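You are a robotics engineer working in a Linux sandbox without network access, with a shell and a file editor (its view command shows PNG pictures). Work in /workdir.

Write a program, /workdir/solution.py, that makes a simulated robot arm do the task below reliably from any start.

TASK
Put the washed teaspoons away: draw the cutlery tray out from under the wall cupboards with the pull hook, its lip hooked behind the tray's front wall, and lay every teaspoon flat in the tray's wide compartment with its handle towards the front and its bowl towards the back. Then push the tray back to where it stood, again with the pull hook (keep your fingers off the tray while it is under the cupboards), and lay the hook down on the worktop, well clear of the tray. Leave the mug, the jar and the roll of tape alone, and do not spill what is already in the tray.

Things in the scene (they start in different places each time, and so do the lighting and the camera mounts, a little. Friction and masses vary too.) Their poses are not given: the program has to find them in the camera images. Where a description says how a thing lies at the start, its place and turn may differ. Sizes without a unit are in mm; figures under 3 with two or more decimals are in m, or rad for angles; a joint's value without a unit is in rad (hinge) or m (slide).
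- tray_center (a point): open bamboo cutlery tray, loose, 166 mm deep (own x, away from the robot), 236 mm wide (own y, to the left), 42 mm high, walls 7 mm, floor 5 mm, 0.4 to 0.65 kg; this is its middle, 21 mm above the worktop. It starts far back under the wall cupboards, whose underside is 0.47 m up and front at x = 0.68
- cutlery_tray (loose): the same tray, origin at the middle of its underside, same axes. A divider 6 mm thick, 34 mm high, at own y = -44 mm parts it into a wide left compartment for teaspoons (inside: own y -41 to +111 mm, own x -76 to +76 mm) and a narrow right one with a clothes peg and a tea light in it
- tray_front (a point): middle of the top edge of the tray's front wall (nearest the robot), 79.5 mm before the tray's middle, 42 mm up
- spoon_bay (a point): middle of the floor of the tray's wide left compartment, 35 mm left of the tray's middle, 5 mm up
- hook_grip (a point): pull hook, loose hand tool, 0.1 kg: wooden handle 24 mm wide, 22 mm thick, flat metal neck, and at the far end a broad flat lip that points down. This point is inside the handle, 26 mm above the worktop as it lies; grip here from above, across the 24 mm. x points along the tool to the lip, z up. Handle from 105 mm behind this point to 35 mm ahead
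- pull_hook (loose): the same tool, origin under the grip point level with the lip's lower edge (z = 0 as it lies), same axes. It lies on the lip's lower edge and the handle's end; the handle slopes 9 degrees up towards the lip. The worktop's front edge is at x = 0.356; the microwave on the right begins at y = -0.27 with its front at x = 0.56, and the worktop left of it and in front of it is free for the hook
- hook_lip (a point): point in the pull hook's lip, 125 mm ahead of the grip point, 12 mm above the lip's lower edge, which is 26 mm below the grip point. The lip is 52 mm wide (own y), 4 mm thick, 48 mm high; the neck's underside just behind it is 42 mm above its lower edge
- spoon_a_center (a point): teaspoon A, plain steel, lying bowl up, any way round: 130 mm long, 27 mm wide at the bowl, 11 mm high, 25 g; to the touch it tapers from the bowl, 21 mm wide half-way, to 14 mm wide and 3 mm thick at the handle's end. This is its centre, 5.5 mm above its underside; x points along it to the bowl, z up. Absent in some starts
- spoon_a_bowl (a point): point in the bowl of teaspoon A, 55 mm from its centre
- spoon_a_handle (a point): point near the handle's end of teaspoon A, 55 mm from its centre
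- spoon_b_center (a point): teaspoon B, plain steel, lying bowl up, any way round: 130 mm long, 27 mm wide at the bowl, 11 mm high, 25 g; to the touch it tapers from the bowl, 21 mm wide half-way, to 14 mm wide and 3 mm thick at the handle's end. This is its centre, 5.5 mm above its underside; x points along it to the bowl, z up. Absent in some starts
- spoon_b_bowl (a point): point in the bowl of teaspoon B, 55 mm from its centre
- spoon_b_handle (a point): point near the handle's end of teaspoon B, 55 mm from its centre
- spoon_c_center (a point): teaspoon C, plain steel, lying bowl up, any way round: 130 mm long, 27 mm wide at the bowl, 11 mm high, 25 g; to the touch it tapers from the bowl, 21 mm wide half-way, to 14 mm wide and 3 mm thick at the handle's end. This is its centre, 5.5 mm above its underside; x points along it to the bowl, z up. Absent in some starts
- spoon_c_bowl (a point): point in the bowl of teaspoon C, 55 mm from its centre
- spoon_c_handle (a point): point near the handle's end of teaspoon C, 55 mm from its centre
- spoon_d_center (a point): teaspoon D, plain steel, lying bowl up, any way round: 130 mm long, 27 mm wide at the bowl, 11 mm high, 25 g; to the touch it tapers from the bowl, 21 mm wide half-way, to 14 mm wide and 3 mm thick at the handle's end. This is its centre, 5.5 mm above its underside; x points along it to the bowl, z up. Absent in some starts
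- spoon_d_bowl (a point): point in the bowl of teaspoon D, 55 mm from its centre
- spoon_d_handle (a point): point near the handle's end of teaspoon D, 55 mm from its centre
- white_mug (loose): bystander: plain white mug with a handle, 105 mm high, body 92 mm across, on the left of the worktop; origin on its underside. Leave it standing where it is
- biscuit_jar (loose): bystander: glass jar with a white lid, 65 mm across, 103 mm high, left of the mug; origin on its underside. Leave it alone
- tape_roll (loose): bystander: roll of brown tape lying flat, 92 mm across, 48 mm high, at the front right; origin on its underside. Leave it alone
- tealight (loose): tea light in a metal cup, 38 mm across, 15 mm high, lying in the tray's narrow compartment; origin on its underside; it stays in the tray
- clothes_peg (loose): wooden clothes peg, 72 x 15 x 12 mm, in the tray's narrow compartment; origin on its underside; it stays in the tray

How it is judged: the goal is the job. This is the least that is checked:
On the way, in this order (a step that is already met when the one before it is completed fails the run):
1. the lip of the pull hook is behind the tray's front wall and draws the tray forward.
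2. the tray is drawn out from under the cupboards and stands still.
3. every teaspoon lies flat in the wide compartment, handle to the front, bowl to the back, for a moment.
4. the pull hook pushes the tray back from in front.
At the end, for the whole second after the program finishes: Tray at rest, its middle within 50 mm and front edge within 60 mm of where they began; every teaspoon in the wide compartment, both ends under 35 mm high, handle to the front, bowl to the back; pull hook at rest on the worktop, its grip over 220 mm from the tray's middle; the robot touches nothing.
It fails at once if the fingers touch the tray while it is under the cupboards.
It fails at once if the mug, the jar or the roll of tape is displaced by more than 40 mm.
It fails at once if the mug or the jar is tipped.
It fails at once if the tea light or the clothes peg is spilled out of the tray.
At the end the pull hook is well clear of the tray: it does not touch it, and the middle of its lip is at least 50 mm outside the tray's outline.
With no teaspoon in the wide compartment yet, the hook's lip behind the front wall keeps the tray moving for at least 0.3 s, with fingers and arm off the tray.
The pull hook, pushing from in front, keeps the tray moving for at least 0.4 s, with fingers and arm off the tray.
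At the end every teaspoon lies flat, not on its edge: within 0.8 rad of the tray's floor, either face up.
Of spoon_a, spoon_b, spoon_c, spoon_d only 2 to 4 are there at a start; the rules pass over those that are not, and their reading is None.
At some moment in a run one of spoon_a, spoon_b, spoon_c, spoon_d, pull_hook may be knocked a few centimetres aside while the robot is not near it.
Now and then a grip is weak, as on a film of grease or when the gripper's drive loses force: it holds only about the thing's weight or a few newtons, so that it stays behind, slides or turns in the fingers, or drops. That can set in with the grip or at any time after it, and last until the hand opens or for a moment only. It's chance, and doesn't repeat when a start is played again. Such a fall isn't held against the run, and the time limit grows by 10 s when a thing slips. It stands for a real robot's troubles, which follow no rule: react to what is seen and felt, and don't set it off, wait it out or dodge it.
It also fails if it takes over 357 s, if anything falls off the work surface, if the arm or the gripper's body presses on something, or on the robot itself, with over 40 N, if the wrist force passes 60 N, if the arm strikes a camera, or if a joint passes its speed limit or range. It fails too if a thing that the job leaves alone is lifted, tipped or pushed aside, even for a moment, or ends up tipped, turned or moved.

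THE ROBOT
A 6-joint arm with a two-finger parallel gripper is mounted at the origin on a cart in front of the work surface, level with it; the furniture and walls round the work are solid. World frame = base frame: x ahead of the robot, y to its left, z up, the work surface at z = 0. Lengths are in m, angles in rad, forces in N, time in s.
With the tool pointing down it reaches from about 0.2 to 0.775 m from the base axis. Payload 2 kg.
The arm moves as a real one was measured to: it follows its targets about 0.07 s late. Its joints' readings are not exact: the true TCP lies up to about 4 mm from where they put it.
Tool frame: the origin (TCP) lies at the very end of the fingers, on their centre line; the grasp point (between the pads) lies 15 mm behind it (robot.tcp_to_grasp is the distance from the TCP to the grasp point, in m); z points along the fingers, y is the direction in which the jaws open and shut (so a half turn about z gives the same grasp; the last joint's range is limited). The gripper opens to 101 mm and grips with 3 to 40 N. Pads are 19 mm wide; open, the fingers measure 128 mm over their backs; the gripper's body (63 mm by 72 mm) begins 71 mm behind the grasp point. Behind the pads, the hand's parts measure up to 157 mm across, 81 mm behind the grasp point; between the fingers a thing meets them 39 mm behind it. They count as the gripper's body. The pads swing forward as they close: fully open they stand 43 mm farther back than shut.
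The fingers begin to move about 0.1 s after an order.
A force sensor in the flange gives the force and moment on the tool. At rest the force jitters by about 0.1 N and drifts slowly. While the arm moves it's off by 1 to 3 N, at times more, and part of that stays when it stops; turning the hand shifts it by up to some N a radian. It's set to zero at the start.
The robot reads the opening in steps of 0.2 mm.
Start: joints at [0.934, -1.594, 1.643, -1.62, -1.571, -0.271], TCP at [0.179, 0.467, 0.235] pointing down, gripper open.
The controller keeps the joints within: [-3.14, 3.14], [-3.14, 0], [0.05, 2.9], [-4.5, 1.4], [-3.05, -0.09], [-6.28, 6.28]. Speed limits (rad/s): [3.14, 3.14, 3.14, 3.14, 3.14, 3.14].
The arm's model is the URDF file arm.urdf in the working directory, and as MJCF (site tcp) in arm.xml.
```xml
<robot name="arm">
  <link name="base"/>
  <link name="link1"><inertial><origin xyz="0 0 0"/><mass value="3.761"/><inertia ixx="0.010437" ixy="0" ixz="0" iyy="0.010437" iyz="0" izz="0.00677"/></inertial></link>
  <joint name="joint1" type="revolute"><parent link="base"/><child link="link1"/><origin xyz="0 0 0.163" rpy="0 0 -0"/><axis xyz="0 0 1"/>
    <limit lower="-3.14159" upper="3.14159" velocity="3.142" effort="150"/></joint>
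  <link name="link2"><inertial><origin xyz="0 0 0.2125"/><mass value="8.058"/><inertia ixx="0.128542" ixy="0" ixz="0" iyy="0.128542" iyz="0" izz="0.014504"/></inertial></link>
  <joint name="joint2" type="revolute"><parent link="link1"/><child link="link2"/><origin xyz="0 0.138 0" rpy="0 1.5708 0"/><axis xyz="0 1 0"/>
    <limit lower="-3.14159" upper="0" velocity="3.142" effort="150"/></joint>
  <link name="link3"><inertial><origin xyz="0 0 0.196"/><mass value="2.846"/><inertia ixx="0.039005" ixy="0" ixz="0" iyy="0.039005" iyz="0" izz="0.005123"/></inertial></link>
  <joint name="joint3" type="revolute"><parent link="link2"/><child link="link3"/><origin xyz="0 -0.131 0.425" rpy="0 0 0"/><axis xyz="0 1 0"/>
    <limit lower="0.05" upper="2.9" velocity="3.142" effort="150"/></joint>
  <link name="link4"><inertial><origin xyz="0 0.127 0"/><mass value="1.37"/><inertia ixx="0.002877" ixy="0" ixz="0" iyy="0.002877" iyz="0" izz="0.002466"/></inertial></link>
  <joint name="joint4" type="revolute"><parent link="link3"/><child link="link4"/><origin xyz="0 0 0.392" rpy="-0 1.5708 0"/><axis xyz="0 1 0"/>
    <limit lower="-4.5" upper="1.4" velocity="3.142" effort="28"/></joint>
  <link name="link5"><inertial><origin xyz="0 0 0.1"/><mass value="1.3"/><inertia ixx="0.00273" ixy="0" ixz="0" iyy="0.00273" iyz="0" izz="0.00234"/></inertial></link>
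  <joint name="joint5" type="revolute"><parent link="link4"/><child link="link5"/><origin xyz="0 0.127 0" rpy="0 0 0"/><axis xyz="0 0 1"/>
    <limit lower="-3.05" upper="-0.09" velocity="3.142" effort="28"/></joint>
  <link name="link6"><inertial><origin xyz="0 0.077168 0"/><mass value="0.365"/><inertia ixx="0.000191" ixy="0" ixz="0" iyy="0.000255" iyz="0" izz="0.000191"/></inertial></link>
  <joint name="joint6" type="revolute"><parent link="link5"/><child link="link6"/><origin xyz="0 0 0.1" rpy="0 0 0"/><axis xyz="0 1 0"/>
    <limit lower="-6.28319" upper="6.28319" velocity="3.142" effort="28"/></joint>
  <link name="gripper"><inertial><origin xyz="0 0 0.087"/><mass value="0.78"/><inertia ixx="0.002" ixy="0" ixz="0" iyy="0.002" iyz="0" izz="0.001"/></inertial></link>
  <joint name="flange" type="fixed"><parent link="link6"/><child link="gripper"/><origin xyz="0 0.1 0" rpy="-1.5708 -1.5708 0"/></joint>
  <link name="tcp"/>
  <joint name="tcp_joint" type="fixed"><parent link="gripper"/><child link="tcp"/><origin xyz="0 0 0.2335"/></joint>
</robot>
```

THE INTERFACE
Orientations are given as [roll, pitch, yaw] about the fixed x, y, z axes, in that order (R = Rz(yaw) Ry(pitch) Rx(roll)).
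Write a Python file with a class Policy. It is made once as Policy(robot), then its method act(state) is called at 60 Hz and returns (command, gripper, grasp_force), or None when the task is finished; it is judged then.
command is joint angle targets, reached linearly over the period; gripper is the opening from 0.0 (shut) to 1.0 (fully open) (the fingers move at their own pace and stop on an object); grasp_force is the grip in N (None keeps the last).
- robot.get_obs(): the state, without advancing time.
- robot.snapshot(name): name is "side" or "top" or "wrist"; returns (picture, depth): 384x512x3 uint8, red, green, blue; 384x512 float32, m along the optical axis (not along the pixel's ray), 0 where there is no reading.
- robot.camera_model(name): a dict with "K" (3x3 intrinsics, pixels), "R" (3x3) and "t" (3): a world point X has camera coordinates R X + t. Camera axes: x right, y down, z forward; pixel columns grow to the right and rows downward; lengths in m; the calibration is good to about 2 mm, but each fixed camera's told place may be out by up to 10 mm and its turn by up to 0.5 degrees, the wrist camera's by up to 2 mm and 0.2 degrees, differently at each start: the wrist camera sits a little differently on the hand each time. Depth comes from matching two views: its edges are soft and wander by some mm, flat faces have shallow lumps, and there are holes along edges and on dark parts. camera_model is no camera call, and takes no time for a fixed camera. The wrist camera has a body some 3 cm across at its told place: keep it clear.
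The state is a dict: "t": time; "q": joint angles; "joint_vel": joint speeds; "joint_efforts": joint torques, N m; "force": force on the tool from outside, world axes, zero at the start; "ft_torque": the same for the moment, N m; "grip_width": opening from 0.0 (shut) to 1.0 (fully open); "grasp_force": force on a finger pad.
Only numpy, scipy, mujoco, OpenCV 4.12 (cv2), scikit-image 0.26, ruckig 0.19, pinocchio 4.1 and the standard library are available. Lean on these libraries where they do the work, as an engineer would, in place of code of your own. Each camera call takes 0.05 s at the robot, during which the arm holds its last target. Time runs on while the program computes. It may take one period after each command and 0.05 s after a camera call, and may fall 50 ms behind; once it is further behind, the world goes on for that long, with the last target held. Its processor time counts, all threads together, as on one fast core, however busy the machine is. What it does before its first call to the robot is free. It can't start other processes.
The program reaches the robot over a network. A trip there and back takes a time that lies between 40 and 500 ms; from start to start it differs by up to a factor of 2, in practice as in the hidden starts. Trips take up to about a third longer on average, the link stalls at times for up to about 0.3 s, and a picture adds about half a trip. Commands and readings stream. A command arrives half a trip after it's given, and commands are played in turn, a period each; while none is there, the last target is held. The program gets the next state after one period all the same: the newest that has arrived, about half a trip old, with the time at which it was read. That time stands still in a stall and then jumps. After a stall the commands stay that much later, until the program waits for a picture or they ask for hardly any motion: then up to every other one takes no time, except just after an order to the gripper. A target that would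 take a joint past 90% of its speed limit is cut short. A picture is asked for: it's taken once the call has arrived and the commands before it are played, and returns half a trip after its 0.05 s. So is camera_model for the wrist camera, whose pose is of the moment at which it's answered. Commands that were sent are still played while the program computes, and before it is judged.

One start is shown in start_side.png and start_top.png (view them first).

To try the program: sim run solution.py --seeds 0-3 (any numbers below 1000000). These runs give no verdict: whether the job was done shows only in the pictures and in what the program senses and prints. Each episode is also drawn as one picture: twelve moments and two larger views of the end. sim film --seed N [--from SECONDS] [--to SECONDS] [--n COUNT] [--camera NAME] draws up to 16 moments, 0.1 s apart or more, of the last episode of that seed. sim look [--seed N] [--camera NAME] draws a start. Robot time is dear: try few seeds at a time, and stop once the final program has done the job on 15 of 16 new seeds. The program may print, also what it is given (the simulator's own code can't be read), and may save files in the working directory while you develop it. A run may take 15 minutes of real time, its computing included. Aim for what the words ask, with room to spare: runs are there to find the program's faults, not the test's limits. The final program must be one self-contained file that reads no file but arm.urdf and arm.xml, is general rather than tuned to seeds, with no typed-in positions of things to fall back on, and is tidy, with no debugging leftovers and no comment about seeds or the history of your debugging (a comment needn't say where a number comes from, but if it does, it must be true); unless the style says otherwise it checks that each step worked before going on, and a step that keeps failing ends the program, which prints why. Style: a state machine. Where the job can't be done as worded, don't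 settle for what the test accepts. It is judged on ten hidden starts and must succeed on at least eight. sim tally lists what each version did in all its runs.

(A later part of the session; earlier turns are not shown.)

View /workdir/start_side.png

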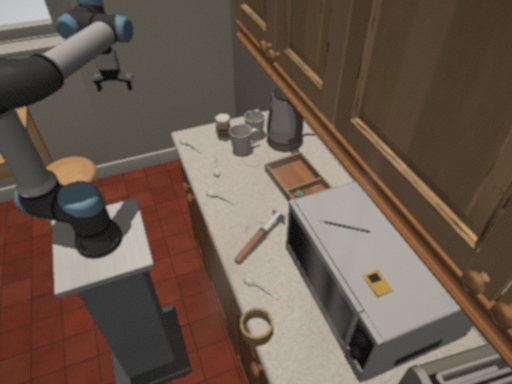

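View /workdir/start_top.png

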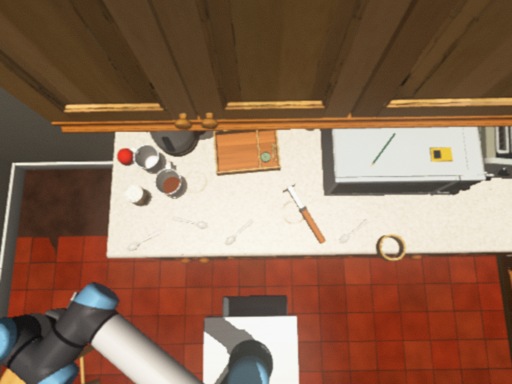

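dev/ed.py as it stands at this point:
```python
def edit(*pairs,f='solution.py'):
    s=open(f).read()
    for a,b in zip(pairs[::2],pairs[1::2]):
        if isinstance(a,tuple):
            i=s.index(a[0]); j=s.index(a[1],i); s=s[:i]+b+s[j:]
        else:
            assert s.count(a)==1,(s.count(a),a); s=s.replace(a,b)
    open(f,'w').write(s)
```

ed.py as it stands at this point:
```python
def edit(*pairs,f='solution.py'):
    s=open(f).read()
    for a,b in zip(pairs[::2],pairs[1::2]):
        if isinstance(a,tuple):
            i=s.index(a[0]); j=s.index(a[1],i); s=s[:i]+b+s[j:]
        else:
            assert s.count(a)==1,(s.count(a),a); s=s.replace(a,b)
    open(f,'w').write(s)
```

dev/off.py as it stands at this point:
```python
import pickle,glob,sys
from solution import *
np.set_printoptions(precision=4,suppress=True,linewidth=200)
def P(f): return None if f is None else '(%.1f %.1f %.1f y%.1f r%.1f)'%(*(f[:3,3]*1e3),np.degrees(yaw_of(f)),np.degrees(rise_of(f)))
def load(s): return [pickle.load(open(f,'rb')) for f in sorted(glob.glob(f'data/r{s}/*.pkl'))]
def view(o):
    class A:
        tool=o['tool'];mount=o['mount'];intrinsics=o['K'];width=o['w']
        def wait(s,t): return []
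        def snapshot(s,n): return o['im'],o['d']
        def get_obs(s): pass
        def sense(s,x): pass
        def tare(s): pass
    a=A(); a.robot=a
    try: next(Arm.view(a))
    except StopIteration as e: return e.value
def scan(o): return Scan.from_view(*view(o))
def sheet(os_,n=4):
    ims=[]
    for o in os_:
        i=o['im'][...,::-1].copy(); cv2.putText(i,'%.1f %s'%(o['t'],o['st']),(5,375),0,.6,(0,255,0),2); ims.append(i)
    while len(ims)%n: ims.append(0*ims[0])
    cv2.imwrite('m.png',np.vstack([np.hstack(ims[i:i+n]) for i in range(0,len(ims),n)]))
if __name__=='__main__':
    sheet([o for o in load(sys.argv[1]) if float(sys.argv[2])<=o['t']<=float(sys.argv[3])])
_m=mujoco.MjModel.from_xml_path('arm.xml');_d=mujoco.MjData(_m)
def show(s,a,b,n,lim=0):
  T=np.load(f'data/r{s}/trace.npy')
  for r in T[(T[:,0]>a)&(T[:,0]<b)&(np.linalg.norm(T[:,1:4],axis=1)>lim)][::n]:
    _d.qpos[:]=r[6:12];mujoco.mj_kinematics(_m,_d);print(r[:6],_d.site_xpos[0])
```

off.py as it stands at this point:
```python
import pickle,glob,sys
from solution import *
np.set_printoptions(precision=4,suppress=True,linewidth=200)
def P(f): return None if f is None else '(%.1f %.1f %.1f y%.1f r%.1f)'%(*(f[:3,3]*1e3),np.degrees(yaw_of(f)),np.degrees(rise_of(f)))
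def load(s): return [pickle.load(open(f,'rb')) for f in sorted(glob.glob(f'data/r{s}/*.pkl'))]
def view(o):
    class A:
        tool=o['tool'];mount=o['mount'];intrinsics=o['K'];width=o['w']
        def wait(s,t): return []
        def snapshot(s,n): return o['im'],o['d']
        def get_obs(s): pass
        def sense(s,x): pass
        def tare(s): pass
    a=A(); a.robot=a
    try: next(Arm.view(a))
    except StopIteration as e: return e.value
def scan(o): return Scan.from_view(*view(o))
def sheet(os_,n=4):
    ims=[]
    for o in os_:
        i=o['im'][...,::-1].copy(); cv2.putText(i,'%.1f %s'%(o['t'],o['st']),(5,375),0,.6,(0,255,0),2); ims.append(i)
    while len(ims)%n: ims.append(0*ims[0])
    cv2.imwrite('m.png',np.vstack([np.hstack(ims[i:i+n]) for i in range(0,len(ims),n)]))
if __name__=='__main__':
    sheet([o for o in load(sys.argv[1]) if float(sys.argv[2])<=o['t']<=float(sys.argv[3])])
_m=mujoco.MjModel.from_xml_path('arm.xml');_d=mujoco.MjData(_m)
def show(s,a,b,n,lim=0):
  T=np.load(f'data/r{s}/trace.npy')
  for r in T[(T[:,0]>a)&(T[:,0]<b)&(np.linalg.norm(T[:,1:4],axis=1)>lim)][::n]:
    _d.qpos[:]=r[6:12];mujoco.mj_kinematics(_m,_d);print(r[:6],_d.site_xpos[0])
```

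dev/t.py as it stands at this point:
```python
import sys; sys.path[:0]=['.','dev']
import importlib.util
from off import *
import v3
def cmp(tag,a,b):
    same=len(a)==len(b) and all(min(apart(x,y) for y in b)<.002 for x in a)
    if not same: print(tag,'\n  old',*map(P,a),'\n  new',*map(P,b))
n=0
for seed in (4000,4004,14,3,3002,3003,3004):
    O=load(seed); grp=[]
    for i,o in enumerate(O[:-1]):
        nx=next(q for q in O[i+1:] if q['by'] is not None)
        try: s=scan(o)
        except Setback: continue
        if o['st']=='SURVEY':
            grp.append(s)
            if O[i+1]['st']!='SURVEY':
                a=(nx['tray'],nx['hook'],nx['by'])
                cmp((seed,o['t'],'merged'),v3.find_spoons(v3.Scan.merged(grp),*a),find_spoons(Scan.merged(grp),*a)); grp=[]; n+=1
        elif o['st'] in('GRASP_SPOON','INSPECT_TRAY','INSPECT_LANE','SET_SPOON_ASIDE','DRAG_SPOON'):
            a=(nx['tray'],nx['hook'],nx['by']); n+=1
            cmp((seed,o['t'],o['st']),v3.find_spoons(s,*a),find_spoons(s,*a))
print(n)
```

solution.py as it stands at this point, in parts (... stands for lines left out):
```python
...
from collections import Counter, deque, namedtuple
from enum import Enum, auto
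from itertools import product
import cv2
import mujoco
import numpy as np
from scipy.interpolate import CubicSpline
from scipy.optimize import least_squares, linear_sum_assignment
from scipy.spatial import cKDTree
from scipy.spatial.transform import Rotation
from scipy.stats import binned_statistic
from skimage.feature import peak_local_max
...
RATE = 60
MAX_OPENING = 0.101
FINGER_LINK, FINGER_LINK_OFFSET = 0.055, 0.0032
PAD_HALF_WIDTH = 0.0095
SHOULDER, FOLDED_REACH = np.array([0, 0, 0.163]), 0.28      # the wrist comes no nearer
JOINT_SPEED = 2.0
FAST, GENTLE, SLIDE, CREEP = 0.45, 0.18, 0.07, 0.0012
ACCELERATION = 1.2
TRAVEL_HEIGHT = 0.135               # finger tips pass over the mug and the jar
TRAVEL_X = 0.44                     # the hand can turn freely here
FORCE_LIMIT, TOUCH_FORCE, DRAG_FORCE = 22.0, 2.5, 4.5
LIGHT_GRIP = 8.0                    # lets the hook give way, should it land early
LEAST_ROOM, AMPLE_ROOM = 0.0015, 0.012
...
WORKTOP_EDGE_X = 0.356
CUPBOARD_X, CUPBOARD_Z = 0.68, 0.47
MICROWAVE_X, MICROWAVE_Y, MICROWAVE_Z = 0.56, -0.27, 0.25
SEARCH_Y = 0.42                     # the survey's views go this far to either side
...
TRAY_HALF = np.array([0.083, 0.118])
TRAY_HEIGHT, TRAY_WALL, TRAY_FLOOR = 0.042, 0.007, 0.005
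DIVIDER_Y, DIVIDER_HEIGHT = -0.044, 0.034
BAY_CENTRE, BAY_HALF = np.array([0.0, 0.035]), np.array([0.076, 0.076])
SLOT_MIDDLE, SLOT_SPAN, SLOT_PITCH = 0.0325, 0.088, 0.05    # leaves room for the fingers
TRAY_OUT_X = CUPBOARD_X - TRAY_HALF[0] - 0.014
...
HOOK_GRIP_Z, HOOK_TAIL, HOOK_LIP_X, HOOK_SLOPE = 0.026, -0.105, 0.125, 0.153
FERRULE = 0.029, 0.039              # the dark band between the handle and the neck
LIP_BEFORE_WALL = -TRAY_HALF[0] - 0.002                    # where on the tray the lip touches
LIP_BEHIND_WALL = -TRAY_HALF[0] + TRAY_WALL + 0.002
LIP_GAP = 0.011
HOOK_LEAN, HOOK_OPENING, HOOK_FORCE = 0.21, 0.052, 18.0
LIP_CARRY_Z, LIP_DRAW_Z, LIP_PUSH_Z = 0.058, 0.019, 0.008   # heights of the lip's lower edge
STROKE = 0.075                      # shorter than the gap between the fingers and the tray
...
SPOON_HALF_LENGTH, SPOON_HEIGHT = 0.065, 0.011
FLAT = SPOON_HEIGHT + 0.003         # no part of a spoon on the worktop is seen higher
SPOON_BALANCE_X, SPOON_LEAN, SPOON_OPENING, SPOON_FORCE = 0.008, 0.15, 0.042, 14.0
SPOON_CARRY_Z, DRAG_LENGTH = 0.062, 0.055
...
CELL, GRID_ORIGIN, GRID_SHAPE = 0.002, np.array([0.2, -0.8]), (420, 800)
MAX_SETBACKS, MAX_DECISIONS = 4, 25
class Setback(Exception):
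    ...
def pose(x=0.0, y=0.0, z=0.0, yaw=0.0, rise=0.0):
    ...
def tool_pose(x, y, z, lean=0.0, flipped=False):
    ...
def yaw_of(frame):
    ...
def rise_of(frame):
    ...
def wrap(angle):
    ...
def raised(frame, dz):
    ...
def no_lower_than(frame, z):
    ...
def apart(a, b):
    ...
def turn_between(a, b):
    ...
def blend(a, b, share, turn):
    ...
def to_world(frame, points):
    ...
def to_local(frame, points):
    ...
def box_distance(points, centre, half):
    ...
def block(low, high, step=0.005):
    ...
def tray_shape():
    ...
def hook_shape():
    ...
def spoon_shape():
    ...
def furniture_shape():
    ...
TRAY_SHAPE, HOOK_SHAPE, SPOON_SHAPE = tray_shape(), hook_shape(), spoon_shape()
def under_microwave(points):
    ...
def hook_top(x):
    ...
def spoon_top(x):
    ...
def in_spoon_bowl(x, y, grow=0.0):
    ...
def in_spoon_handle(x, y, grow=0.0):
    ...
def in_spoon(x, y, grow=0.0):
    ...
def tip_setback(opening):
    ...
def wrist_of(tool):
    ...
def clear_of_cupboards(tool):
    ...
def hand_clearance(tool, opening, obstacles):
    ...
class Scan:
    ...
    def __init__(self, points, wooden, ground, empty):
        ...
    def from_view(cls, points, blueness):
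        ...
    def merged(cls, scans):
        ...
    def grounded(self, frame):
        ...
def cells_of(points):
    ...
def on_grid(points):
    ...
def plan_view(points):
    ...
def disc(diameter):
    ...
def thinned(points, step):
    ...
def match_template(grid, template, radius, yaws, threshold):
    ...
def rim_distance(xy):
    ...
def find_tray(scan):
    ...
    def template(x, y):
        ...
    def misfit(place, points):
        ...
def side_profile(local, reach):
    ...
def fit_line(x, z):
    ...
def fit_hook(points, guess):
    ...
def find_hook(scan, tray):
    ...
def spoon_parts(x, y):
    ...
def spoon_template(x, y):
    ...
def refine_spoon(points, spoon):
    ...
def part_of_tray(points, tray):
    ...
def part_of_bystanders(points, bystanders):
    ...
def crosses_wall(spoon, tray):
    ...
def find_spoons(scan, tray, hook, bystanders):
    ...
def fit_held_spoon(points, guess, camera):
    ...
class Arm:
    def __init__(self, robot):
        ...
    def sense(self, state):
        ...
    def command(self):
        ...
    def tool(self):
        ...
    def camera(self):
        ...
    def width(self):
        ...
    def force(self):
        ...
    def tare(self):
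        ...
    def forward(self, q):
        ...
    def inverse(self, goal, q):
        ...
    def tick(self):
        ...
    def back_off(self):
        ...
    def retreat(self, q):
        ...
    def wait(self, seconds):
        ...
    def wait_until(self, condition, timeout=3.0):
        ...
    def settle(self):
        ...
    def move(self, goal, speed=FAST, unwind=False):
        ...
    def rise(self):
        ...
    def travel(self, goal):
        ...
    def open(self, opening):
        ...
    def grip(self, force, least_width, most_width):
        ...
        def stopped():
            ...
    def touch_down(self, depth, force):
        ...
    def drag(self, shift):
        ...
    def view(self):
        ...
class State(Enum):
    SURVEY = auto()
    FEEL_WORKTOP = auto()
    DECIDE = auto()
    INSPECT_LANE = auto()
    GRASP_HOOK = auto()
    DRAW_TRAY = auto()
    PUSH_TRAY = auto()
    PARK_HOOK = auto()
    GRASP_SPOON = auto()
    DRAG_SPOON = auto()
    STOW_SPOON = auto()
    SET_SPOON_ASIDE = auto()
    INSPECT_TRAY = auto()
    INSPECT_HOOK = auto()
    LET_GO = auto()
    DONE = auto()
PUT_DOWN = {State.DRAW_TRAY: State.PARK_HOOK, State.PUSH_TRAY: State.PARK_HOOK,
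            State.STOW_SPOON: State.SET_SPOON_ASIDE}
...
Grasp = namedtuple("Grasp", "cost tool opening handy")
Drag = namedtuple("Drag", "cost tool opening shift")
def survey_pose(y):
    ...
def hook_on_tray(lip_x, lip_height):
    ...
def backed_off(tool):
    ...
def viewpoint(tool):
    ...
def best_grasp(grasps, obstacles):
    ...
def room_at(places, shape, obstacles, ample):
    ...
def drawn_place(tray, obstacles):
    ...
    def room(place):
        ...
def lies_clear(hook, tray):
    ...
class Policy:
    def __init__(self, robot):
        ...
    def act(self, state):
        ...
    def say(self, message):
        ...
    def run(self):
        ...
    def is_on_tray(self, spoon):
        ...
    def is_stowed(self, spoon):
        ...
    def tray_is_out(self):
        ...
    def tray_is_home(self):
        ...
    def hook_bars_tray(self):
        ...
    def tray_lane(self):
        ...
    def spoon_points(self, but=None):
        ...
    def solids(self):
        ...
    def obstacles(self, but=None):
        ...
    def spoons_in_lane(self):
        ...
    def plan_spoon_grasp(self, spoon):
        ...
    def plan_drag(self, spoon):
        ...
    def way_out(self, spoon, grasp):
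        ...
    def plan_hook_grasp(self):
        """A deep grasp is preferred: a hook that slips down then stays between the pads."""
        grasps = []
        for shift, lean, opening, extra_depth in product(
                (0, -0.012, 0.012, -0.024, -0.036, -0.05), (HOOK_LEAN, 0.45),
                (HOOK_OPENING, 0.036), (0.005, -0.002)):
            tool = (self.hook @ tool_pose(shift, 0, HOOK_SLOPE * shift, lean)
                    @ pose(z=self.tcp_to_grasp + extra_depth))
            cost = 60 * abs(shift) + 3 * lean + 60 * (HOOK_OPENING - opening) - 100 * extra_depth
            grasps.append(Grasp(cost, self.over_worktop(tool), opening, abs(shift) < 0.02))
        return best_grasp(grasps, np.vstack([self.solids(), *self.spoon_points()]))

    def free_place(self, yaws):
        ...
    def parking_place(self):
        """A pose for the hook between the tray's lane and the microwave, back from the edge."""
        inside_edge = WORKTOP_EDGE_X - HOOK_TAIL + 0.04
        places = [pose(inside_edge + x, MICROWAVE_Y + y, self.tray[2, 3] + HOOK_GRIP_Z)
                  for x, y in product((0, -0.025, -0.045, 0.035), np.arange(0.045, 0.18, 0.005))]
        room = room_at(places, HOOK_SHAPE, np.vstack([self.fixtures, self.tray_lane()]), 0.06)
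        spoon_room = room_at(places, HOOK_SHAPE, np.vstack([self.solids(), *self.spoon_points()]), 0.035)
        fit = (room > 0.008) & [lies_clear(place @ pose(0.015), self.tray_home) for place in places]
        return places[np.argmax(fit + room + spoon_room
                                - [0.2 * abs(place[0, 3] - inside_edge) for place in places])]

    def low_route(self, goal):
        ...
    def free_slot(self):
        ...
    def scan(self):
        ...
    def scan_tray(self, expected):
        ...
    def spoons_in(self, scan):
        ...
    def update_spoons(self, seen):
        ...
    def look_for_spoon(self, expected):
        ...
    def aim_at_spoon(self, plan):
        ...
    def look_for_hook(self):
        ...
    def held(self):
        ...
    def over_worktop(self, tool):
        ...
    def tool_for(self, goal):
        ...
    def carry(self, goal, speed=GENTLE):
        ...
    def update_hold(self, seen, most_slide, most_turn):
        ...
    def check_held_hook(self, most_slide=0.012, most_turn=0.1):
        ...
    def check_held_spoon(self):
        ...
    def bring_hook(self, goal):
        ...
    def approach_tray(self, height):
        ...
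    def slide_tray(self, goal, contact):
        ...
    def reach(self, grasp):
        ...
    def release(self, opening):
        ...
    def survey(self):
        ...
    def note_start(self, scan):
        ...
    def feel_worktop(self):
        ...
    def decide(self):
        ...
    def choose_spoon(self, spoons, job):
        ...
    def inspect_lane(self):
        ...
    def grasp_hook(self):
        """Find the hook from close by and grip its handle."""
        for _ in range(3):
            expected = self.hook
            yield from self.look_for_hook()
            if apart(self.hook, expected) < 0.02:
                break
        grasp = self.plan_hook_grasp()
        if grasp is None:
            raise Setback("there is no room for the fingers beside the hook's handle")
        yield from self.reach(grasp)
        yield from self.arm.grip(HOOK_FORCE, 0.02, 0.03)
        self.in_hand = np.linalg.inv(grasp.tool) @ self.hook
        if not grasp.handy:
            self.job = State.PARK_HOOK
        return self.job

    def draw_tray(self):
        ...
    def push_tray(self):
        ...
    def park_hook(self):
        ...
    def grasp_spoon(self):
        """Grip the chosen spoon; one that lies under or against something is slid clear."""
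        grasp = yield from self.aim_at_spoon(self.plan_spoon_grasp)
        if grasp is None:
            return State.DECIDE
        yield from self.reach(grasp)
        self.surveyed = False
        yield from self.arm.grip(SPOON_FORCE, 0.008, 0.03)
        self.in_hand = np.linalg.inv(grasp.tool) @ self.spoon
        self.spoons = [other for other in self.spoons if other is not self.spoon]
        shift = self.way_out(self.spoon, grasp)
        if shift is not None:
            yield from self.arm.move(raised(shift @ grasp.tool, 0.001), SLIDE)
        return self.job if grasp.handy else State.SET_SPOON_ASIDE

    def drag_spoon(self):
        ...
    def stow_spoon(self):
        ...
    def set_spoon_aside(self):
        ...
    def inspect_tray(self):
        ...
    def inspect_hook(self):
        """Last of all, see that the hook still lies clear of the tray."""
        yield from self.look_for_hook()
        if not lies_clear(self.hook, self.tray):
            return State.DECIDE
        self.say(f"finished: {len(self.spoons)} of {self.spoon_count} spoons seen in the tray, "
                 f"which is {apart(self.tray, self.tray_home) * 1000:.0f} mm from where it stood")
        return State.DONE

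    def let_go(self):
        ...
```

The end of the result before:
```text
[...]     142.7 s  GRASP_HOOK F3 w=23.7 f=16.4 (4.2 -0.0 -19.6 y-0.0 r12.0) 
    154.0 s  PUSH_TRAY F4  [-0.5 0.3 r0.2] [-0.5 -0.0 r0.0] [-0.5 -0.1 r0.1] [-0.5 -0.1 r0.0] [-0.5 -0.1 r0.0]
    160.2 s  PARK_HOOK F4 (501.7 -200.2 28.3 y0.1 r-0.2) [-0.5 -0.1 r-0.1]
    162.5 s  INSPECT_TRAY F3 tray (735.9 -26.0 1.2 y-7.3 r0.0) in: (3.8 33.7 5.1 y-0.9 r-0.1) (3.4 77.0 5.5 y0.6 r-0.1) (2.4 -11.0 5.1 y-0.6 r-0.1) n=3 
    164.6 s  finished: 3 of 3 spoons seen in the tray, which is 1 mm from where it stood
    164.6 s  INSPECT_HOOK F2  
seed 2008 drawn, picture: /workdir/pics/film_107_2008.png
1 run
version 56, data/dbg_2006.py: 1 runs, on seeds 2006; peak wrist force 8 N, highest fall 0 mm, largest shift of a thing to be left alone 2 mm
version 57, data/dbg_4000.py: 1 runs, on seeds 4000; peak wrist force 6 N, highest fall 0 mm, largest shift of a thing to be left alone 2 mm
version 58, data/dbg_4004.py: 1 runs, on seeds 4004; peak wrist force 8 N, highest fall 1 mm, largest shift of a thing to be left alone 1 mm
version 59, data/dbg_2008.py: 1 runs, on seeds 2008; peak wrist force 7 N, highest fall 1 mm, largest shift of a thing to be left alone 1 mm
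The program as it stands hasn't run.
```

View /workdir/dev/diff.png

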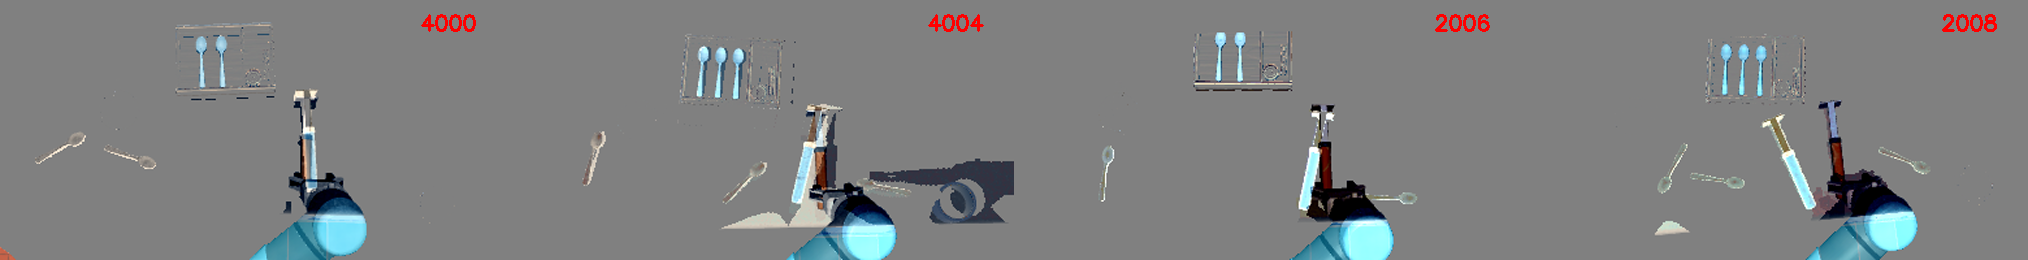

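```bash
cd /workdir && python - <<'E'
from ed import edit
edit('''        self.say(f"finished: {len(self.spoons)} of''','''        outcome = "finished" if len(self.spoons) >= self.spoon_count else "failed, as a spoon is lost"
        self.say(f"{outcome}: {len(self.spoons)} of''')
E
python -m pyflakes solution.py; python -c "import solution"; md5sum solution.py
for a in 5000 5002 5004 5006; do sim run solution.py --seeds $a-$((a+1)) > dev/final/$a.log 2>&1 & done; wait
grep -hv -e drawn -e ' run$' -e printed dev/final/500[0246].log
```

```text
16519c8d83b5d3b29c997e508483311f  solution.py
seed 5000: ran (153.72 s, 5.22 s of it while the program computed)
  peaks (forces smoothed over 0.04 s; joint_speed as a share of its limit): {'wrist_N': 7.16, 'joint_speed': 0.59}
    152.3 s  finished: 3 of 3 spoons seen in the tray, which is 2 mm from where it stood
seed 5001: ran (138.24 s, 4.38 s of it while the program computed)
  peaks (forces smoothed over 0.04 s; joint_speed as a share of its limit): {'wrist_N': 8.7, 'joint_speed': 0.59}
    136.8 s  finished: 2 of 2 spoons seen in the tray, which is 2 mm from where it stood
seed 5002: ran (146.87 s, 4.34 s of it while the program computed)
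  peaks (forces smoothed over 0.04 s; joint_speed as a share of its limit): {'wrist_N': 6.68, 'joint_speed': 0.62}
    145.4 s  finished: 2 of 2 spoons seen in the tray, which is 0 mm from where it stood
seed 5003: ran (166.19 s, 5.18 s of it while the program computed)
  peaks (forces smoothed over 0.04 s; joint_speed as a share of its limit): {'wrist_N': 7.52, 'joint_speed': 0.61}
    164.7 s  finished: 3 of 3 spoons seen in the tray, which is 1 mm from where it stood
seed 5004: ran (176.86 s, 5.44 s of it while the program computed)
  peaks (forces smoothed over 0.04 s; joint_speed as a share of its limit): {'wrist_N': 6.69, 'joint_speed': 0.63}
    175.4 s  finished: 3 of 3 spoons seen in the tray, which is 1 mm from where it stood
seed 5005: stopped at 377.01 s: out of time (377.01 s, 15.42 s of it while the program computed)
  peaks (forces smoothed over 0.04 s; joint_speed as a share of its limit): {'wrist_N': 8.14, 'joint_speed': 0.63}
    157.8 s  PARK_HOOK failed: it slid 18 mm and turned 0 degrees in the fingers
seed 5006: ran (181.63 s, 5.86 s of it while the program computed)
  peaks (forces smoothed over 0.04 s; joint_speed as a share of its limit): {'wrist_N': 6.61, 'joint_speed': 0.61}
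    132.6 s  PUSH_TRAY failed: it slid 8 mm and turned 0 degrees in the fingers
    133.6 s  PARK_HOOK failed: it slid 18 mm and turned -0 degrees in the fingers
    180.2 s  finished: 2 of 2 spoons seen in the tray, which is 2 mm from where it stood
seed 5007: ran (146.52 s, 4.61 s of it while the program computed)
  peaks (forces smoothed over 0.04 s; joint_speed as a share of its limit): {'wrist_N': 7.9, 'joint_speed': 0.59}
    145.1 s  finished: 2 of 2 spoons seen in the tray, which is 1 mm from where it stood
```

```bash
cd /workdir && f=$(sim film --seed 5005 --n 16 --camera top | awk '{print $2}'); cp $f dev/m.png; grep drawn dev/final/5004.log; f=$(sim film --seed 5005 --n 16 --from 100 --to 260 --camera wrist | awk '{print $2}'); cp $f dev/m2.png
```

View /workdir/dev/m.png

View /workdir/dev/m2.png

```text
seed 5004 drawn, picture: /workdir/pics/film_117_5004.png
seed 5005 drawn, picture: /workdir/pics/film_117_5005.png
```

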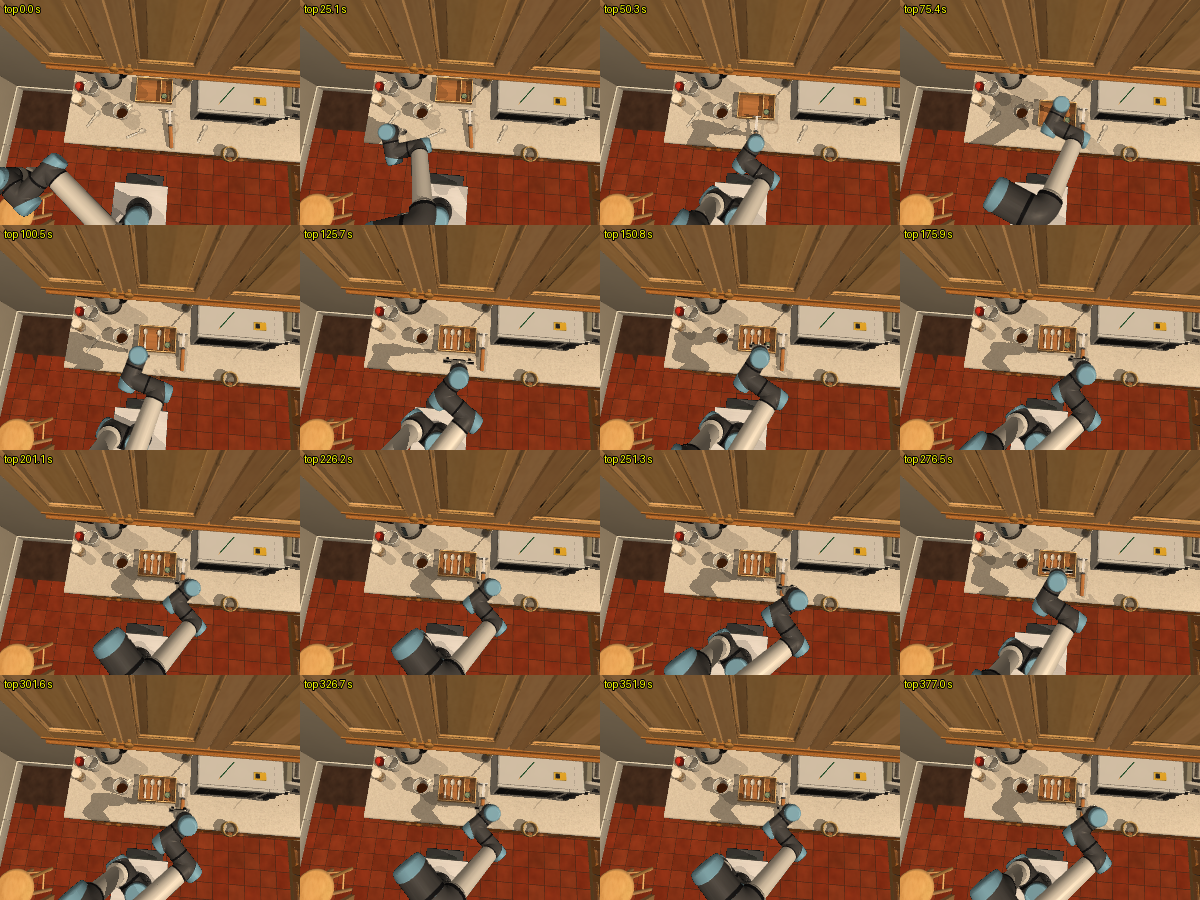

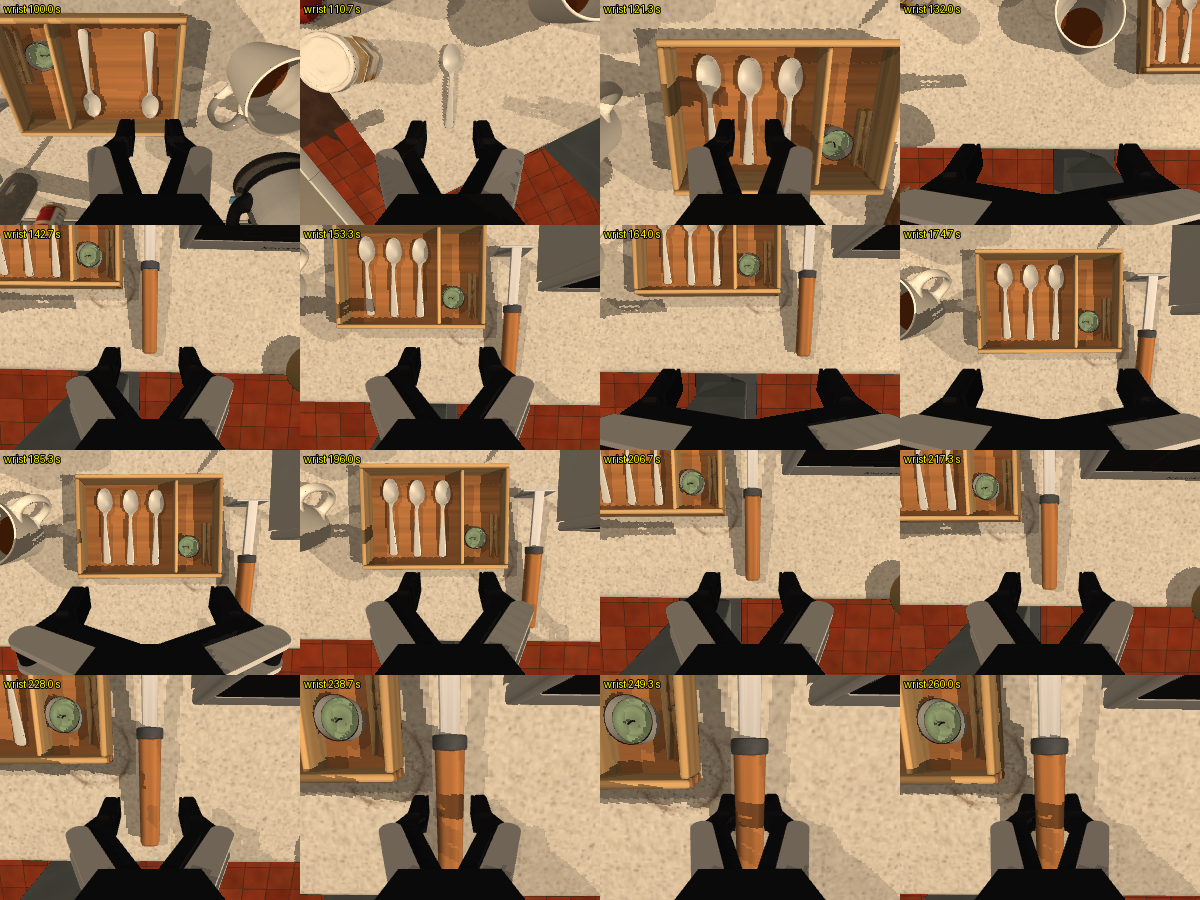

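```bash
cd /workdir && python - <<'E'
from ed import edit
edit('''            cost = 60 * abs(shift) + 3 * lean + 60 * (HOOK_OPENING - opening) - 100 * extra_depth
            grasps.append(Grasp(cost, self.over_worktop(tool), opening, abs(shift) < 0.02))
''','''            handy = abs(shift) < 0.02
            cost = (60 * abs(shift) + 3 * lean + 60 * (HOOK_OPENING - opening) - 100 * extra_depth
                    + 3 * (not handy))
            grasps.append(Grasp(cost, self.over_worktop(tool), opening, handy))
''',
'''        room = room_at(places, HOOK_SHAPE, np.vstack([self.fixtures, self.tray_lane()]), 0.06)
''','''        taken = np.vstack([self.fixtures, self.tray_lane()])
        room = room_at(places, HOOK_SHAPE, taken, 0.06)
        finger_room = room_at(places, block((-0.015, -0.034, 0), (0.015, 0.034, 0)), taken, 0.02)
''',
'''        fit = (room > 0.008) & [lies_clear(place @ pose(0.015), self.tray_home) for place in places]
''','''        fit = ((np.minimum(room, finger_room) > 0.008)
               & [lies_clear(place @ pose(0.015), self.tray_home) for place in places])
''',
'''        if grasp is None:
            raise Setback("there is no room for the fingers beside the hook's handle")''',
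'''        if grasp is None or (not grasp.handy and apart(self.hook, self.parking_place()) < 0.005):
            raise Setback("there is no room for the fingers beside the hook's handle")''')
E
cat > dev/t.py <<'E'
import sys; sys.path[:0]=['.','dev']
from off import *
import v3, solution
o=load(4004)[-1]
for M in (v3,solution):
  print(M.__name__)
  for y in np.arange(.01,-.1,-.01):
    p=M.Policy.__new__(M.Policy); p.fixtures=o['fx'][o['fx'][:,1]<.15]; p.spoons=[]; p.tcp_to_grasp=.015
    p.tray=p.tray_out=pose(TRAY_OUT_X,y,.002); p.tray_home=pose(.73,max(y,-.05),.002,-.05)
    pl=p.parking_place(); r=[]
    for dx,dy in product((-.003,.003),(-.003,0,.003)):
        p.hook=pose(dx,dy)@pl; g=p.plan_hook_grasp(); r.append('-' if g is None else 'H' if g.handy else 'n')
    print('%.2f'%y,P(pl),''.join(r))
E
python dev/t.py
```

```text
v3
0.01 (501.0 -185.0 28.0 y0.0 r0.0) HHHHHH
0.00 (501.0 -190.0 28.0 y0.0 r0.0) HHHHHH
-0.01 (501.0 -195.0 28.0 y0.0 r0.0) HHHHHH
-0.02 (501.0 -200.0 28.0 y0.0 r0.0) HHHHHH
-0.03 (501.0 -205.0 28.0 y0.0 r0.0) HHHHHH
-0.04 (476.0 -210.0 28.0 y0.0 r0.0) HHHHHH
-0.05 (456.0 -215.0 28.0 y0.0 r0.0) HHHHHH
-0.06 (476.0 -220.0 28.0 y0.0 r0.0) HHHHHH
-0.07 (501.0 -225.0 28.0 y0.0 r0.0) nnnnnn
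-0.08 (501.0 -225.0 28.0 y0.0 r0.0) nnnnnn
-0.09 (501.0 -155.0 28.0 y0.0 r0.0) nnnnnn
solution
0.01 (501.0 -185.0 28.0 y0.0 r0.0) HHHHHH
0.00 (501.0 -190.0 28.0 y0.0 r0.0) HHHHHH
-0.01 (501.0 -195.0 28.0 y0.0 r0.0) HHHHHH
-0.02 (501.0 -200.0 28.0 y0.0 r0.0) HHHHHH
-0.03 (501.0 -205.0 28.0 y0.0 r0.0) HHHHHH
-0.04 (476.0 -210.0 28.0 y0.0 r0.0) HHHHHH
-0.05 (456.0 -215.0 28.0 y0.0 r0.0) HHHHHH
-0.06 (476.0 -220.0 28.0 y0.0 r0.0) HHHHHH
-0.07 (476.0 -225.0 28.0 y0.0 r0.0) HHHHHH
-0.08 (501.0 -225.0 28.0 y0.0 r0.0) nnnnnn
-0.09 (501.0 -155.0 28.0 y0.0 r0.0) nnnnnn
```

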